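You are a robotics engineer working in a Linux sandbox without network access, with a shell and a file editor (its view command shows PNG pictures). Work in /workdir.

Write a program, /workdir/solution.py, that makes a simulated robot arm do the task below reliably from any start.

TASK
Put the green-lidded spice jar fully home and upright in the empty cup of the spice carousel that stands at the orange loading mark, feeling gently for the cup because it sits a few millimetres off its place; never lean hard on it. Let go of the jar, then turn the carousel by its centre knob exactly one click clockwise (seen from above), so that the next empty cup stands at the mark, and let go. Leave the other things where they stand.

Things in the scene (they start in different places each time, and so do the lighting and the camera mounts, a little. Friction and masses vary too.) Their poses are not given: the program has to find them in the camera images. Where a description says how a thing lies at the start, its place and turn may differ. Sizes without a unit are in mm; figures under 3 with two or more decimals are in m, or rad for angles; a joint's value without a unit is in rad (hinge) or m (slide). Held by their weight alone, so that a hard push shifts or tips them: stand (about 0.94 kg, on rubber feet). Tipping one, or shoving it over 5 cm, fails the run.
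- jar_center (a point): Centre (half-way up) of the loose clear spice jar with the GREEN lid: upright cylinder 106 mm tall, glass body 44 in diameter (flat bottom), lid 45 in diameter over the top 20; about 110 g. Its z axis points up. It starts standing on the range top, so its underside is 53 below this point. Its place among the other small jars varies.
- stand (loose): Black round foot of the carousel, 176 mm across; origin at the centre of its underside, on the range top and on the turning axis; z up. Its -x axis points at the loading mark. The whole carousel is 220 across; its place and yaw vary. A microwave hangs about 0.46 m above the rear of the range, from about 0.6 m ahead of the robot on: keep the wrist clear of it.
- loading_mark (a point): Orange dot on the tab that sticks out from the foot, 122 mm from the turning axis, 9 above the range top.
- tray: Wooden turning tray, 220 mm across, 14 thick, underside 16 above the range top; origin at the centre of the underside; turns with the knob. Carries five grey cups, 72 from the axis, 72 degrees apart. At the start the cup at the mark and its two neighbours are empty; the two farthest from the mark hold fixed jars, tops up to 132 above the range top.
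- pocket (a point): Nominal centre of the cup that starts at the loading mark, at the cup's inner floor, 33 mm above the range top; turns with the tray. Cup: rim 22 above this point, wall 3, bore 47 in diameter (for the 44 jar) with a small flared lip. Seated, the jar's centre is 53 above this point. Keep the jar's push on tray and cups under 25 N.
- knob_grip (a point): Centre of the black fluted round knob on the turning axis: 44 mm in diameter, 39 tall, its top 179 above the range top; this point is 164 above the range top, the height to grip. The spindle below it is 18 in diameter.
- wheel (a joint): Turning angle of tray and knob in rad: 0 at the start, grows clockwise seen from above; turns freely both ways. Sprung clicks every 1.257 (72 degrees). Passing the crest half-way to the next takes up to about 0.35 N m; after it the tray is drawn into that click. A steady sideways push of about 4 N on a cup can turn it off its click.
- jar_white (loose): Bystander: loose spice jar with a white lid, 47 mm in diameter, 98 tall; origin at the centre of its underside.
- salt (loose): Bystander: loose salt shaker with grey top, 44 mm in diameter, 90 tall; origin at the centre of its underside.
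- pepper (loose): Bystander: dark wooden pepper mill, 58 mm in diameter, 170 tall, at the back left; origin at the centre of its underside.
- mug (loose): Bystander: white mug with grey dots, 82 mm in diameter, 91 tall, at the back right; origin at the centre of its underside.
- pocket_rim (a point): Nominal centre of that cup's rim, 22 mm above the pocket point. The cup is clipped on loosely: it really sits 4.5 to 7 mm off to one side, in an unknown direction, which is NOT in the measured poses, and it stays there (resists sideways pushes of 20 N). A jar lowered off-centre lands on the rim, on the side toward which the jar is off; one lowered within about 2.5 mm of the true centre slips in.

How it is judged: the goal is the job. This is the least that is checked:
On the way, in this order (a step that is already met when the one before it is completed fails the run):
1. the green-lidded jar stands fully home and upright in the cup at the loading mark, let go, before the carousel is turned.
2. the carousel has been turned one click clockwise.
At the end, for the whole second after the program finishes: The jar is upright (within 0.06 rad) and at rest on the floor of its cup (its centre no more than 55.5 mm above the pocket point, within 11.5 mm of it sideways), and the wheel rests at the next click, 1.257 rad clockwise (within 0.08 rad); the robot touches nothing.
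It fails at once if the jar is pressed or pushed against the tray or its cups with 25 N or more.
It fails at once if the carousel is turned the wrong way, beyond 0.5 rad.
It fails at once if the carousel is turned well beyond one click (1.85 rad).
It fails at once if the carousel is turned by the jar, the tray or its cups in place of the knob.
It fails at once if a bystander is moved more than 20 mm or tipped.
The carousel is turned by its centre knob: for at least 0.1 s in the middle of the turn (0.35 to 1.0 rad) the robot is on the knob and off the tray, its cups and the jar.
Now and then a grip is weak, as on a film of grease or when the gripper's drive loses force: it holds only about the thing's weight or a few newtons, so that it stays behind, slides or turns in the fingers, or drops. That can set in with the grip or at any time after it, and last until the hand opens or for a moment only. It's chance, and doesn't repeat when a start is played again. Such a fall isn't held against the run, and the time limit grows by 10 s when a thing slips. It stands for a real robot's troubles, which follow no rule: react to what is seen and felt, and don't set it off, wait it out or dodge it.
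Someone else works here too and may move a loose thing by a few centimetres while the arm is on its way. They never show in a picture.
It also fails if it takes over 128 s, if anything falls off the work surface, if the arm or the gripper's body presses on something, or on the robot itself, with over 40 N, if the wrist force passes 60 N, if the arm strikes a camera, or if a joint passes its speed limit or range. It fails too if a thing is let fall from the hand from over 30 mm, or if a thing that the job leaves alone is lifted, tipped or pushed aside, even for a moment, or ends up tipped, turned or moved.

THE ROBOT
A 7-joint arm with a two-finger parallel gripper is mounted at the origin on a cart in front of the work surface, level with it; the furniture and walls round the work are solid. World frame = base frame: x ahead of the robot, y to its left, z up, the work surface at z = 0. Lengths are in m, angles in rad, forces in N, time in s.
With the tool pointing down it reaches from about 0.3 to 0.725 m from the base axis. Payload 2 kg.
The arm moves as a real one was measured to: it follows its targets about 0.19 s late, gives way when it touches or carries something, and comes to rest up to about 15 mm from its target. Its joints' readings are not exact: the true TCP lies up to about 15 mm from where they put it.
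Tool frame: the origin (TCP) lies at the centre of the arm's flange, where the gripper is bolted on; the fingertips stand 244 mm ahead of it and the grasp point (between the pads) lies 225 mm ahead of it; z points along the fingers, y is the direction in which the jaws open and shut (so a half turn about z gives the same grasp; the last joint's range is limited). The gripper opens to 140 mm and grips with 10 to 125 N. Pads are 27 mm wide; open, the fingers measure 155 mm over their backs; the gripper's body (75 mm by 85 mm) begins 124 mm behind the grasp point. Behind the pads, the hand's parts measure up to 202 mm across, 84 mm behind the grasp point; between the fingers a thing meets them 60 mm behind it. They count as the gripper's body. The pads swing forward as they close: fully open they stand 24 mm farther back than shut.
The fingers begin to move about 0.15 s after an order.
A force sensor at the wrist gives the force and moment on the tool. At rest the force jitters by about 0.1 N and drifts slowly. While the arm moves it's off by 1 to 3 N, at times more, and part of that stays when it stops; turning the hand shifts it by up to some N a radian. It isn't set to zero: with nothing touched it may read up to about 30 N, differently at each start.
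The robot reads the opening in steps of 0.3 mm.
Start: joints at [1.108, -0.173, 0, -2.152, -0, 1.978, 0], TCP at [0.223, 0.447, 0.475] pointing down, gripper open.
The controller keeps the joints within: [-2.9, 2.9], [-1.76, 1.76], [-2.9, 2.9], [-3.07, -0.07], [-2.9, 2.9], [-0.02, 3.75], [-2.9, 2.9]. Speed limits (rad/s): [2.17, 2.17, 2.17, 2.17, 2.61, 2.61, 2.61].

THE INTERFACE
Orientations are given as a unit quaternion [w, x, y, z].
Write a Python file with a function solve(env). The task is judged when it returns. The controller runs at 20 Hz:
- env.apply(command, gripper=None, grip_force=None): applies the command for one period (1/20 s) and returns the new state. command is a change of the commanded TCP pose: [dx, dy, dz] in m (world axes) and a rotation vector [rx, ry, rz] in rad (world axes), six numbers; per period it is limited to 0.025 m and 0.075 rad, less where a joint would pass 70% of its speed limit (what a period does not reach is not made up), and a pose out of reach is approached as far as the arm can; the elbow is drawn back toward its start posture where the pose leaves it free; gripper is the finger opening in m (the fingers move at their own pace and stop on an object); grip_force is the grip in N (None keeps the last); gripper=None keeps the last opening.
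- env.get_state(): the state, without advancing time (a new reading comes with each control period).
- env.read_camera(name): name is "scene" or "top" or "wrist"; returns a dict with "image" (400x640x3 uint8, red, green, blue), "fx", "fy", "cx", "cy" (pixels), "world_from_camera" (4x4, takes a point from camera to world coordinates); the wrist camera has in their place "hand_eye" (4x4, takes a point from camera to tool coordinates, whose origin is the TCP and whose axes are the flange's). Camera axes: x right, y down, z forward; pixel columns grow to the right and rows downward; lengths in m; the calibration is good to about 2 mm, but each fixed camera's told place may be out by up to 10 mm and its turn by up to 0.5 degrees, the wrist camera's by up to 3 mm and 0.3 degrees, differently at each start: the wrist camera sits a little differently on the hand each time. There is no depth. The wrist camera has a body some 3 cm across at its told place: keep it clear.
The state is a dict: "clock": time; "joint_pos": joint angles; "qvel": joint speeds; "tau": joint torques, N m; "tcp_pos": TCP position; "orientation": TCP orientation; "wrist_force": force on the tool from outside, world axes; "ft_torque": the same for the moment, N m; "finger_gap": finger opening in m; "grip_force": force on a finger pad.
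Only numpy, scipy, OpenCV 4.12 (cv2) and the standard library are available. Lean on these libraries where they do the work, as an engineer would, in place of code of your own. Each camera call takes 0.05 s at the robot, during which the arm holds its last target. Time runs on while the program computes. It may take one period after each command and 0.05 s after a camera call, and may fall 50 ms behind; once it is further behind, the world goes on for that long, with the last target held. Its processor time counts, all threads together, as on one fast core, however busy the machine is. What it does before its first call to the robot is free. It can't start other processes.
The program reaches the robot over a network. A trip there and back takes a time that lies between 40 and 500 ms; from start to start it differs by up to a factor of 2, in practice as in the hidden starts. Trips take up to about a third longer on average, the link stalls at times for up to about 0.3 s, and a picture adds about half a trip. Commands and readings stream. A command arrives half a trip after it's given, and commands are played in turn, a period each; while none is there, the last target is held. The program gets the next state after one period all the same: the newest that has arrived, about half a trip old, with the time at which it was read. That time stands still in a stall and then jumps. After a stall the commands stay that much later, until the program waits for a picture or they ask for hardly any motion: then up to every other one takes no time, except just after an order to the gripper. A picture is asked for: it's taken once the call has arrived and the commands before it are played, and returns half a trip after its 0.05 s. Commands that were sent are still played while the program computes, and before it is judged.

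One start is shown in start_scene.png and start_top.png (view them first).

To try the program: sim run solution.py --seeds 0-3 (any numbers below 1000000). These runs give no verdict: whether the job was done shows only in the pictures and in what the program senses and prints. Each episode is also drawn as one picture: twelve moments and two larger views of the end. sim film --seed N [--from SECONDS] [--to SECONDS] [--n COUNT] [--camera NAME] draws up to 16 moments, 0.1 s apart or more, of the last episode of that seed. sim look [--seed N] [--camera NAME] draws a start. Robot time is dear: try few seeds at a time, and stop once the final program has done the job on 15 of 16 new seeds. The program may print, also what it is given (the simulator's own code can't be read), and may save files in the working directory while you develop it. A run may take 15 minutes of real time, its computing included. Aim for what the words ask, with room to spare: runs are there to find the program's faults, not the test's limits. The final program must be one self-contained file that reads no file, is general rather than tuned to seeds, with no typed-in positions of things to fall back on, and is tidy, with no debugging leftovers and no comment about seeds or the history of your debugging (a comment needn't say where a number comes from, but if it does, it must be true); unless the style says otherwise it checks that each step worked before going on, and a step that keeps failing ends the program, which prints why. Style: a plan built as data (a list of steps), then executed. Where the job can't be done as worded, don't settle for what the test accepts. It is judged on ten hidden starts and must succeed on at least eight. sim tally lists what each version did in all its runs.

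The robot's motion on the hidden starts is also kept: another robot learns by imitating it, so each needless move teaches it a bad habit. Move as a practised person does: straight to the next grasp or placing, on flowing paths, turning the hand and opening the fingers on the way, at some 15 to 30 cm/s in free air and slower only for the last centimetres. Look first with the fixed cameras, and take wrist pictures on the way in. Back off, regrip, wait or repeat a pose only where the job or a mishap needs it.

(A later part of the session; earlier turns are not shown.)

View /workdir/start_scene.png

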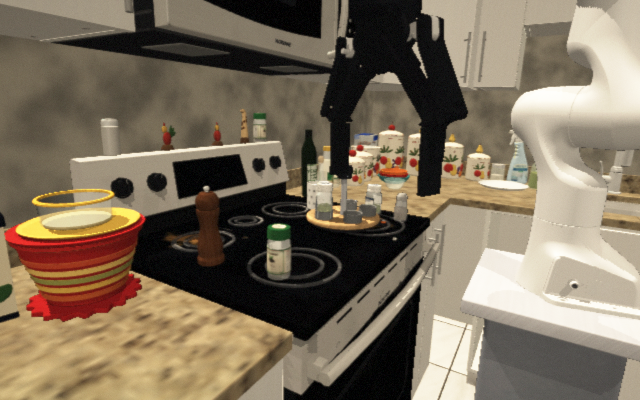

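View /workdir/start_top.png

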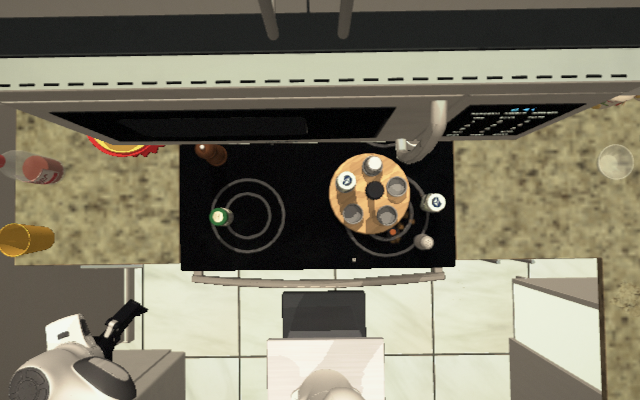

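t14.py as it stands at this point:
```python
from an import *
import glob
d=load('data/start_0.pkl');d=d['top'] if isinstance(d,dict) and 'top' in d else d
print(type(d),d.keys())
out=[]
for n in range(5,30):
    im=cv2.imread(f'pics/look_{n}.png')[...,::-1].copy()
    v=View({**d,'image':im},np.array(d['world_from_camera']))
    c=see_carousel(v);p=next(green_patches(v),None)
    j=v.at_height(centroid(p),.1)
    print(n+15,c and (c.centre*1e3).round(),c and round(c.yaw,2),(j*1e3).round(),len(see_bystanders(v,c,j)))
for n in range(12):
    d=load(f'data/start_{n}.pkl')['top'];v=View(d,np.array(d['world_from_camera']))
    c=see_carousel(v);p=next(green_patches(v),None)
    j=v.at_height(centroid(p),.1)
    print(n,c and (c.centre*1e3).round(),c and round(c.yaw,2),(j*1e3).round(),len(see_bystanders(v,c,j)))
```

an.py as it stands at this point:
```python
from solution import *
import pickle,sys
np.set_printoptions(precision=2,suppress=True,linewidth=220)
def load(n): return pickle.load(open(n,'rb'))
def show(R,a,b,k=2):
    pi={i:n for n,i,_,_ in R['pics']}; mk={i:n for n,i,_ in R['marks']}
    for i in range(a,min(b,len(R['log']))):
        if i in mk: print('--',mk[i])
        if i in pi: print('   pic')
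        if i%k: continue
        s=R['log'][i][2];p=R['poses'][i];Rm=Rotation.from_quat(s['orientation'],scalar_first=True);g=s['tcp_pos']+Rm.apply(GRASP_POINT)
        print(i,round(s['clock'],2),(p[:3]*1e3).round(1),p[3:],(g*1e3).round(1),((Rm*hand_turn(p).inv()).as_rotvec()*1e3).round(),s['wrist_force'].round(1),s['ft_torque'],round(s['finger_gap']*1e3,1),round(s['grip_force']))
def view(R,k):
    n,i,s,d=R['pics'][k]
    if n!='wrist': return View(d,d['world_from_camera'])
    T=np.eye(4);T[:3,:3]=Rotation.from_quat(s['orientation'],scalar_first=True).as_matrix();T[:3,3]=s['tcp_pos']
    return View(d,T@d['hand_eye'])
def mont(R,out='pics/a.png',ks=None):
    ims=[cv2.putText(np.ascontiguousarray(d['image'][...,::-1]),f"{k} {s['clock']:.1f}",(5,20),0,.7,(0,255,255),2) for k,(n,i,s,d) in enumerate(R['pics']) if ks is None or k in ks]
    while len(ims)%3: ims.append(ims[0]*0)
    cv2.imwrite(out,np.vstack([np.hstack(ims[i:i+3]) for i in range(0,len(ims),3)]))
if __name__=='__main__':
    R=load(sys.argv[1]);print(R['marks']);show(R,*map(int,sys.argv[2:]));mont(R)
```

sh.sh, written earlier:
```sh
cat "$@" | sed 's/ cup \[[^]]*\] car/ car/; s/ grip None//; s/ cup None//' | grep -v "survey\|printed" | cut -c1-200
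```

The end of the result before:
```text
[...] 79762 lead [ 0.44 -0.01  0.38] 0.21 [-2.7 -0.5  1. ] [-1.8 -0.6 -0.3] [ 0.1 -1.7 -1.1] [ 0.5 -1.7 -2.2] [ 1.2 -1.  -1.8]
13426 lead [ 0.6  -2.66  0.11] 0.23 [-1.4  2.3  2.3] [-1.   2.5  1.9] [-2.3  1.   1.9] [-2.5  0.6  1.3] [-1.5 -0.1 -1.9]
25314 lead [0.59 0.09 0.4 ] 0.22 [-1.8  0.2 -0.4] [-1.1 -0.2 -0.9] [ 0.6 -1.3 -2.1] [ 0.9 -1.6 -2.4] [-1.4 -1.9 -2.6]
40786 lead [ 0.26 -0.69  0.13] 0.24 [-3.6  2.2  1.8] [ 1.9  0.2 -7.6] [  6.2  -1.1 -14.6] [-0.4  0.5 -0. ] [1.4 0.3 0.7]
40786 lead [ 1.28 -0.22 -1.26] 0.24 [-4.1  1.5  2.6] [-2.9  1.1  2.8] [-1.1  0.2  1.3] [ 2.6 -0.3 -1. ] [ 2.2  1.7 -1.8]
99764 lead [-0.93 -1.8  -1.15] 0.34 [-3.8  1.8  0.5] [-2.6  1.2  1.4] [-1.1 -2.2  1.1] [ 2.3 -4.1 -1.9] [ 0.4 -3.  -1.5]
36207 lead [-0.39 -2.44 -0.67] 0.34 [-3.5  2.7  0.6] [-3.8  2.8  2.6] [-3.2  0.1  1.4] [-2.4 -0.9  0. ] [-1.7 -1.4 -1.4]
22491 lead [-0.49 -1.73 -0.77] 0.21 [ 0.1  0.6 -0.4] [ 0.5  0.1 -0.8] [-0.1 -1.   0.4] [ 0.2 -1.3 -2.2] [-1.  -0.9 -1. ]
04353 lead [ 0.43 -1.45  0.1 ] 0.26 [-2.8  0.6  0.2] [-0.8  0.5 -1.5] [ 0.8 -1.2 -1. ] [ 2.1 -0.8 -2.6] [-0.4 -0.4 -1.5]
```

```bash
cd /workdir && sed -i 's/s.felt/s.shifts/' injD.txt && mv data/r_* old/ && python t14.py | awk '{print $NF}' | tr '\n' ' ' && cat solution.py wrap.txt > dev.py && sim run dev.py --seeds 14,26,35,24 > out1.txt 2>&1; sh sh.sh out1.txt
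```

```text
'world_from_camera']) 4 7 7 3 5 3 6 7 6 5 3 4 5 10 4 3 6 6 6 7 6 3 5 5 5 5 5 3 5 6 6 6 3 6 5 6 3 seed 14: ran (22.62 s, 0.1 s of it while the program computed)
  peaks (forces smoothed over 0.04 s; joint_speed as a share of its limit): {'wrist_N': 7.02, 'joint_speed': 0.7}
      [0.4-4.4] reach for the jar: jar [528.4, -230.0, 4.8] car ([602.8, 46.7, 4.8], 0.44) pt [522.8, -210.4, 150.8]
      [4.4-6.4] grasp the jar: jar [528.4, -230.0, 4.8] car ([602.8, 46.7, 4.8], 0.44) pt [527.9, -229.0, 75.7] grip [-15.0, 0.5, 70.8]
      [6.4-8.0] carry the jar: jar [546.5, -115.2, 98.7] car ([602.8, 46.7, 4.8], 0.44) pt [549.1, -114.5, 171.0] grip [-15.0, 0.5, 70.8]
        sight: cup [540.6   5.8  32.1] jar-cup [  4.9 -44.3  65.3] offset 5.8
      [8.0-9.6] aim at the cup: jar [543.4, -27.2, 89.8] car ([611.7, 37.5, -0.9], 0.42) pt [544.6, -26.2, 163.9] grip [-14.4, 0.9, 72.6]
        sight: cup [541.4   7.1  34.6] jar-cup [-6.  -4.4 33.2] offset 5.8
      [9.6-13.6] seat the jar: jar [540.2, 7.3, 35.8] car ([612.6, 38.7, 1.6], 0.42) pt [541.5, 8.7, 109.4] grip [-14.7, 0.8, 72.1]
      [13.6-15.5] reach for the knob: jar [540.2, 7.3, 35.8] car ([612.6, 38.7, 1.6], 0.42) pt [586.5, 31.6, 190.2] grip [-14.7, 0.8, 72.1]
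      [15.5-17.1] grip the knob: jar [540.0, 7.5, 37.9] car ([612.8, 39.5, 2.6], 0.42) pt [612.3, 40.2, 169.6] grip [-14.7, 0.8, 72.1]
      [17.1-19.2] turn the knob: jar [540.0, 7.5, 37.9] car ([612.8, 39.5, 2.6], 0.42) pt [611.9, 41.9, 170.0] grip [-14.7, 0.8, 72.1]
      [19.2-20.2] leave the knob: jar [540.0, 7.5, 37.9] car ([612.8, 39.5, 2.6], 0.42) pt [615.8, 36.2, 179.6] grip [-14.7, 0.8, 72.1]
    done: the jar is home and the carousel has turned 1.24 rad
      [20.2-21.2] check the click: jar [556.5, 95.9, 34.4] car ([613.2, 39.5, 1.5], 0.43) pt [604.2, 55.9, 223.3] grip [-14.7, 0.8, 72.1]
      trip 0.35
       data/r_4479534385294.pkl
seed 26: ran (19.38 s, 0.05 s of it while the program computed)
  peaks (forces smoothed over 0.04 s; joint_speed as a share of its limit): {'wrist_N': 7.41, 'joint_speed': 0.45}
      [0.3-2.7] reach for the jar: jar [571.3, 352.3, 8.0] car ([500.8, -82.5, 8.0], 0.26) pt [550.9, 354.5, 150.7]
      [2.7-4.5] grasp the jar: jar [571.3, 352.3, 8.0] car ([500.8, -82.5, 8.0], 0.26) pt [570.1, 352.3, 79.6] grip [-15.8, 1.3, 72.2]
      [4.5-7.0] carry the jar: jar [432.7, -5.7, 100.8] car ([500.8, -82.5, 8.0], 0.26) pt [435.7, -3.3, 174.6] grip [-15.8, 1.3, 72.2]
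        sight: cup [ 439.2 -118.6   36.5] jar-cup [-26.5  75.9  65.6] offset 6.2
      [7.0-8.7] aim at the cup: jar [431.9, -103.9, 85.9] car ([512.5, -95.4, 3.5], 0.25) pt [433.2, -102.4, 160.2] grip [-15.6, 1.0, 72.7]
        sight: cup [ 439.8 -119.8   34.3] jar-cup [-2.9  4.  36.3] offset 7.2
      [8.7-11.4] seat the jar: jar [436.2, -119.8, 36.6] car ([513.4, -95.6, 1.3], 0.25) pt [438.0, -118.2, 111.4] grip [-15.5, 1.1, 73.1]
      [11.4-13.1] reach for the knob: jar [436.2, -119.8, 36.6] car ([513.4, -95.6, 1.3], 0.25) pt [493.0, -98.4, 193.9] grip [-15.5, 1.1, 73.1]
      [13.1-14.3] grip the knob: jar [438.8, -119.6, 31.7] car ([511.4, -97.2, -0.3], 0.24) pt [512.9, -94.0, 167.8] grip [-15.5, 1.1, 73.1]
      [14.3-16.4] turn the knob: jar [438.8, -119.6, 31.7] car ([511.4, -97.2, -0.3], 0.24) pt [511.8, -96.4, 168.9] grip [-15.5, 1.1, 73.1]
      [16.4-17.4] leave the knob: jar [438.8, -119.6, 31.7] car ([511.4, -97.2, -0.3], 0.24) pt [512.1, -93.6, 192.2] grip [-15.5, 1.1, 73.1]
    done: the jar is home and the carousel has turned 1.28 rad
      [17.4-18.0] check the click: jar [462.0, -36.6, 28.9] car ([506.6, -99.4, -0.9], 0.25) pt [497.7, -75.7, 218.6] grip [-15.5, 1.1, 73.1]
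      trip 0.21
       data/r_4466690766203.pkl
seed 35: ran (21.32 s)
  peaks (forces smoothed over 0.04 s; joint_speed as a share of its limit): {'wrist_N': 8.31, 'joint_speed': 0.44}; upsets: ['jar was moved 22 mm at 3.3 s']
      [0.3-4.7] reach for the jar: jar [581.1, -334.0, 3.2] car ([497.2, -75.7, 3.2], 0.55) pt [573.2, -301.2, 148.9]
      [4.7-6.7] grasp the jar: jar [581.1, -334.0, 3.2] car ([497.2, -75.7, 3.2], 0.55) pt [580.1, -333.6, 75.6] grip [-16.8, 0.6, 72.8]
      [6.7-8.3] carry the jar: jar [516.8, -225.8, 93.3] car ([497.2, -75.7, 3.2], 0.55) pt [517.9, -225.7, 168.1] grip [-16.8, 0.6, 72.8]
        sight: cup [ 431.9 -104.6   20.6] jar-cup [ 35.8 -60.9  77.7] offset 7.6
      [8.3-10.1] aim at the cup: jar [439.8, -120.4, 71.2] car ([501.0, -66.0, -12.4], 0.54) pt [441.4, -119.6, 145.0] grip [-17.0, 0.5, 71.8]
        sight: cup [ 433.4 -106.    29.3] jar-cup [-3.4 -1.9 25.7] offset 9.4
      [10.1-12.9] seat the jar: jar [433.2, -106.3, 34.3] car ([504.2, -66.7, -3.7], 0.54) pt [433.6, -105.4, 108.5] grip [-17.0, 0.4, 72.2]
      [12.9-14.5] reach for the knob: jar [433.2, -106.3, 34.3] car ([504.2, -66.7, -3.7], 0.54) pt [473.4, -73.6, 193.7] grip [-17.0, 0.4, 72.2]
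      [14.5-16.1] grip the knob: jar [434.0, -106.4, 30.3] car ([503.9, -68.9, -4.4], 0.54) pt [504.5, -66.0, 164.7] grip [-17.0, 0.4, 72.2]
      [16.1-18.2] turn the knob: jar [434.0, -106.4, 30.3] car ([503.9, -68.9, -4.4], 0.54) pt [504.1, -68.6, 165.6] grip [-17.0, 0.4, 72.2]
      [18.2-19.1] leave the knob: jar [434.0, -106.4, 30.3] car ([503.9, -68.9, -4.4], 0.54) pt [504.2, -66.8, 176.0] grip [-17.0, 0.4, 72.2]
    done: the jar is home and the carousel has turned 1.27 rad
      [19.1-19.9] check the click: jar [441.7, -17.0, 26.5] car ([500.5, -71.7, -3.5], 0.54) pt [489.2, -47.9, 215.3] grip [-17.0, 0.4, 72.2]
      trip 0.31
       data/r_4467140247119.pkl
seed 24: ran (19.57 s)
  peaks (forces smoothed over 0.04 s; joint_speed as a share of its limit): {'wrist_N': 7.11, 'joint_speed': 0.44}; upsets: ['jar was moved 35 mm at 1.9 s']
      [0.3-3.0] reach for the jar: jar [536.2, 211.3, 2.9] car ([491.8, -5.9, 2.9], 0.01) pt [549.6, 240.3, 151.0]
      [3.0-5.0] grasp the jar: jar [536.2, 211.3, 2.9] car ([491.8, -5.9, 2.9], 0.01) pt [533.9, 211.2, 73.9] grip [-15.5, 3.3, 69.9]
      [5.0-6.7] carry the jar: jar [457.6, 92.5, 97.2] car ([491.8, -5.9, 2.9], 0.01) pt [460.3, 97.1, 168.7] grip [-15.5, 3.3, 69.9]
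        sight: cup [441.8  -6.   34. ] jar-cup [-25.2  58.9  66.6] offset 6.4
      [6.7-8.2] aim at the cup: jar [431.1, 12.0, 87.1] car ([514.5, -12.6, 1.0], -0.0) pt [432.5, 15.6, 158.5] grip [-15.6, 3.0, 69.6]
        sight: cup [441.7  -6.5  33.4] jar-cup [-2.9  1.4 33.1] offset 6.7
      [8.2-11.3] seat the jar: jar [442.3, -5.9, 33.7] car ([514.8, -12.5, 0.4], 0.01) pt [443.0, -2.0, 105.7] grip [-15.3, 3.4, 70.4]
      [11.3-13.1] reach for the knob: jar [442.3, -5.9, 33.7] car ([514.8, -12.5, 0.4], 0.01) pt [499.4, -15.5, 190.0] grip [-15.3, 3.4, 70.4]
      [13.1-14.4] grip the knob: jar [441.5, -6.9, 29.0] car ([513.7, -15.2, -1.3], 0.01) pt [513.5, -8.3, 166.8] grip [-15.3, 3.4, 70.4]
      [14.4-16.5] turn the knob: jar [441.5, -6.9, 29.0] car ([513.7, -15.2, -1.3], 0.01) pt [513.9, -7.9, 167.6] grip [-15.3, 3.4, 70.4]
      [16.5-17.5] leave the knob: jar [441.5, -6.9, 29.0] car ([513.7, -15.2, -1.3], 0.01) pt [513.4, -9.4, 184.7] grip [-15.3, 3.4, 70.4]
    done: the jar is home and the carousel has turned 1.27 rad
      [17.5-18.2] check the click: jar [494.8, 57.8, 24.3] car ([511.4, -11.1, -1.2], 0.01) pt [501.6, 10.1, 220.3] grip [-15.3, 3.4, 70.4]
      trip 0.27
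       data/r_4487129686357.pkl
seed 14 drawn, picture: /workdir/pics/film_40_14.png
seed 24 drawn, picture: /workdir/pics/film_40_24.png
seed 26 drawn, picture: /workdir/pics/film_40_26.png
seed 35 drawn, picture: /workdir/pics/film_40_35.png
4 run
```

```bash
cd /workdir && python an.py data/r_4467140247119.pkl 140 225 3; python - <<'E'
from an import *
R=load('data/r_4479534385294.pkl');Q=np.array([l[2]['qvel'] for l in R['log']])/[2.17,2.17,2.17,2.17,2.61,2.61,2.61]
print(R['marks']);print(np.abs(Q).max(0),np.abs(Q).argmax(0))
E
```

View /workdir/pics/a.png

View /workdir/pics/film_40_14.png

```text
[('survey the range', 0, 0.0), ('reach for the jar', 0, 0.3333), ('grasp the jar', 76, 4.6583), ('carry the jar', 107, 6.675), ('aim at the cup', 140, 8.3417), ('seat the jar', 164, 10.075), ('reach for the knob', 210, 12.8917), ('grip the knob', 244, 14.4667), ('turn the knob', 260, 16.075), ('leave the knob', 302, 18.175), ('check the click', 322, 19.15)]
-- aim at the cup
141 8.45 [ 468.7 -167.3  173.2] [0.35 0.22] [ 502.6 -202.8  168.3] [ 9. 12.  3.] [-10.8   1.2  -3.4] [-0.16  0.99  0.02] 44.2 35
   pic
144 9.13 [ 466.2 -163.3  171.3] [0.35 0.22] [ 468.6 -165.2  171.9] [4. 3. 2.] [-9.3 -0.1 -2.9] [-0.21  0.97 -0.  ] 44.2 35
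147 9.29 [ 457.6 -149.4  164.6] [0.35 0.22] [ 468.7 -165.2  171.9] [4. 3. 1.] [-9.2 -0.4 -2.8] [-0.23  0.98 -0.  ] 44.2 35
150 9.42 [ 448.1 -134.1  157.3] [0.35 0.22] [ 468.6 -165.2  171.9] [4. 3. 1.] [-9.5 -0.3 -2.8] [-0.22  0.96 -0.  ] 44.2 35
153 9.58 [ 438.9 -119.2  149.9] [0.35 0.22] [ 466.6 -164.   169.1] [ 4.  4. -1.] [-9.7 -1.3 -2.4] [-0.34  0.9  -0.04] 44.2 35
156 9.72 [ 433.7 -110.8  141.6] [0.35 0.22] [ 461.2 -154.9  162.2] [ 3.  8. -1.] [-9.4 -1.  -4.1] [-0.31  0.93 -0.04] 44.2 35
159 9.89 [ 431.8 -107.6  133. ] [0.35 0.22] [ 451.8 -136.7  152.9] [ 1. 12.  2.] [-10.7   1.3  -2.7] [-0.18  0.97  0.01] 44.2 35
162 10.01 [ 431.  -106.4  129.6] [0.35 0.22] [ 444.9 -125.   147.6] [ 0. 12.  3.] [-8.5  0.4 -3.8] [-0.18  0.96  0.01] 44.2 35
-- seat the jar
165 10.17 [ 431.  -106.4  129.5] [0.35 0.22] [ 437.2 -114.1  141.1] [-1.  9.  3.] [-9.7 -0.6 -2.8] [-0.15  0.98 -0.01] 44.2 35
   pic
168 10.84 [ 431.4 -105.9  129.5] [0.35 0.22] [ 430.9 -106.8  129.1] [-4.  4.  2.] [-9.3  0.3 -3. ] [-0.09  0.87 -0.  ] 44.2 35
171 10.98 [ 432.  -105.1  129.5] [0.35 0.22] [ 430.9 -106.8  129.1] [-4.  4.  2.] [-9.5  0.2 -2.8] [-0.09  0.86  0.  ] 44.2 35
174 11.12 [ 432.3 -104.8  129.5] [0.35 0.22] [ 430.9 -106.8  129.1] [-4.  4.  2.] [-9.5  0.3 -2.9] [-0.09  0.86  0.  ] 44.2 35
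177 11.27 [ 432.4 -104.7  129.5] [0.35 0.22] [ 431.  -106.5  129.1] [-4.  4.  2.] [-9.6  0.1 -3.2] [-0.16  0.94  0.  ] 44.2 35
180 11.43 [ 432.7 -104.7  127. ] [0.35 0.22] [ 431.  -105.6  129. ] [-3.  4.  1.] [-9.5 -0.2 -2.9] [-0.2   0.97 -0.01] 44.2 35
183 11.59 [ 433.  -104.8  123.2] [0.35 0.22] [ 431.3 -104.7  129. ] [-3.  4.  1.] [-9.8 -0.2 -3.3] [-0.21  0.98 -0.01] 44.2 35
186 11.75 [ 433.2 -105.2  119.5] [0.35 0.22] [ 431.6 -104.2  129. ] [-2.  3.  1.] [-10.   -0.4  -3.2] [-0.2   0.99 -0.02] 44.2 35
189 11.87 [ 433.1 -105.4  116.1] [0.35 0.22] [ 432.2 -104.4  128.5] [-3.  2.  1.] [-9.2 -0.1 -2.9] [-0.2   0.96 -0.01] 44.2 35
192 12.03 [ 432.8 -105.3  114.1] [0.35 0.22] [ 432.3 -104.7  125.1] [-3.  1. -1.] [-9.1 -0.2 -3.4] [-0.19  0.96 -0.  ] 44.2 35
195 12.19 [ 432.8 -105.3  110.4] [0.35 0.22] [ 432.3 -105.3  120.8] [-3.  1. -2.] [-9.2  0.  -3.4] [-0.03  0.79 -0.  ] 44.2 35
198 12.31 [ 432.8 -105.3  106.6] [0.35 0.22] [ 432.4 -105.2  118.2] [-3.  1. -1.] [-8.7  1.1 -3. ] [-0.    0.77  0.02] 44.2 35
201 12.5 [ 432.8 -105.3  103.4] [0.35 0.22] [ 432.6 -105.1  115.2] [-2.  0. -0.] [-8.8  0.6 -2.5] [0.   0.76 0.01] 44.2 35
204 12.63 [ 432.8 -105.3  101.2] [0.35 0.22] [ 432.7 -105.   112.7] [-2. -1. -0.] [-8.7  0.  -2.6] [0.03 0.72 0.01] 44.2 35
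207 12.79 [ 432.8 -105.3  100. ] [0.35 0.22] [ 432.9 -104.8  109.1] [-2. -2. -0.] [-8.6  0.6 -2.5] [0.04 0.67 0.  ] 44.2 35
-- reach for the knob
210 12.93 [ 432.8 -105.3   99.1] [0.35 0.22] [ 433.5 -105.8  108.5] [-3. -4. -0.] [-9.7  0.1  0.9] [0.1  0.97 0.05] 44.2 36
213 13.09 [ 432.8 -105.3   99.1] [0.35 0.22] [ 433.8 -106.2  108.4] [-3. -6. -0.] [-11.   -0.1   2.4] [0.01 1.18 0.07] 44.2 36
216 13.23 [ 432.8 -105.3  104.7] [0.35 0.22] [ 433.9 -106.5  108.3] [-3. -8.  0.] [-11.4  -0.2   3.1] [-0.02  1.3   0.08] 44.2 36
219 13.38 [ 432.8 -105.3  128.5] [0.35 0.22] [ 433.8 -106.6  108. ] [-3. -8.  0.] [-9.5 -0.5 -1.8] [-0.16  0.94 -0.01] 49.9 0
222 13.53 [ 433.3 -104.9  157.4] [0.35 0.22] [ 432.2 -106.1  103.2] [-2. -4. -0.] [-9.2 -0.7 -2.6] [-0.22  0.91 -0.03] 79.9 0
[('survey the range', 0, 0.0), ('reach for the jar', 0, 0.3833), ('grasp the jar', 68, 4.3917), ('carry the jar', 97, 6.4167), ('aim at the cup', 130, 8.0417), ('seat the jar', 148, 9.55), ('reach for the knob', 218, 13.6333), ('grip the knob', 255, 15.4583), ('turn the knob', 272, 17.1167), ('leave the knob', 314, 19.2167), ('check the click', 334, 20.2333)]
[0.21 0.3  0.17 0.23 0.43 0.38 0.7 ] [ 38  66 123 247 295 247 298]
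```

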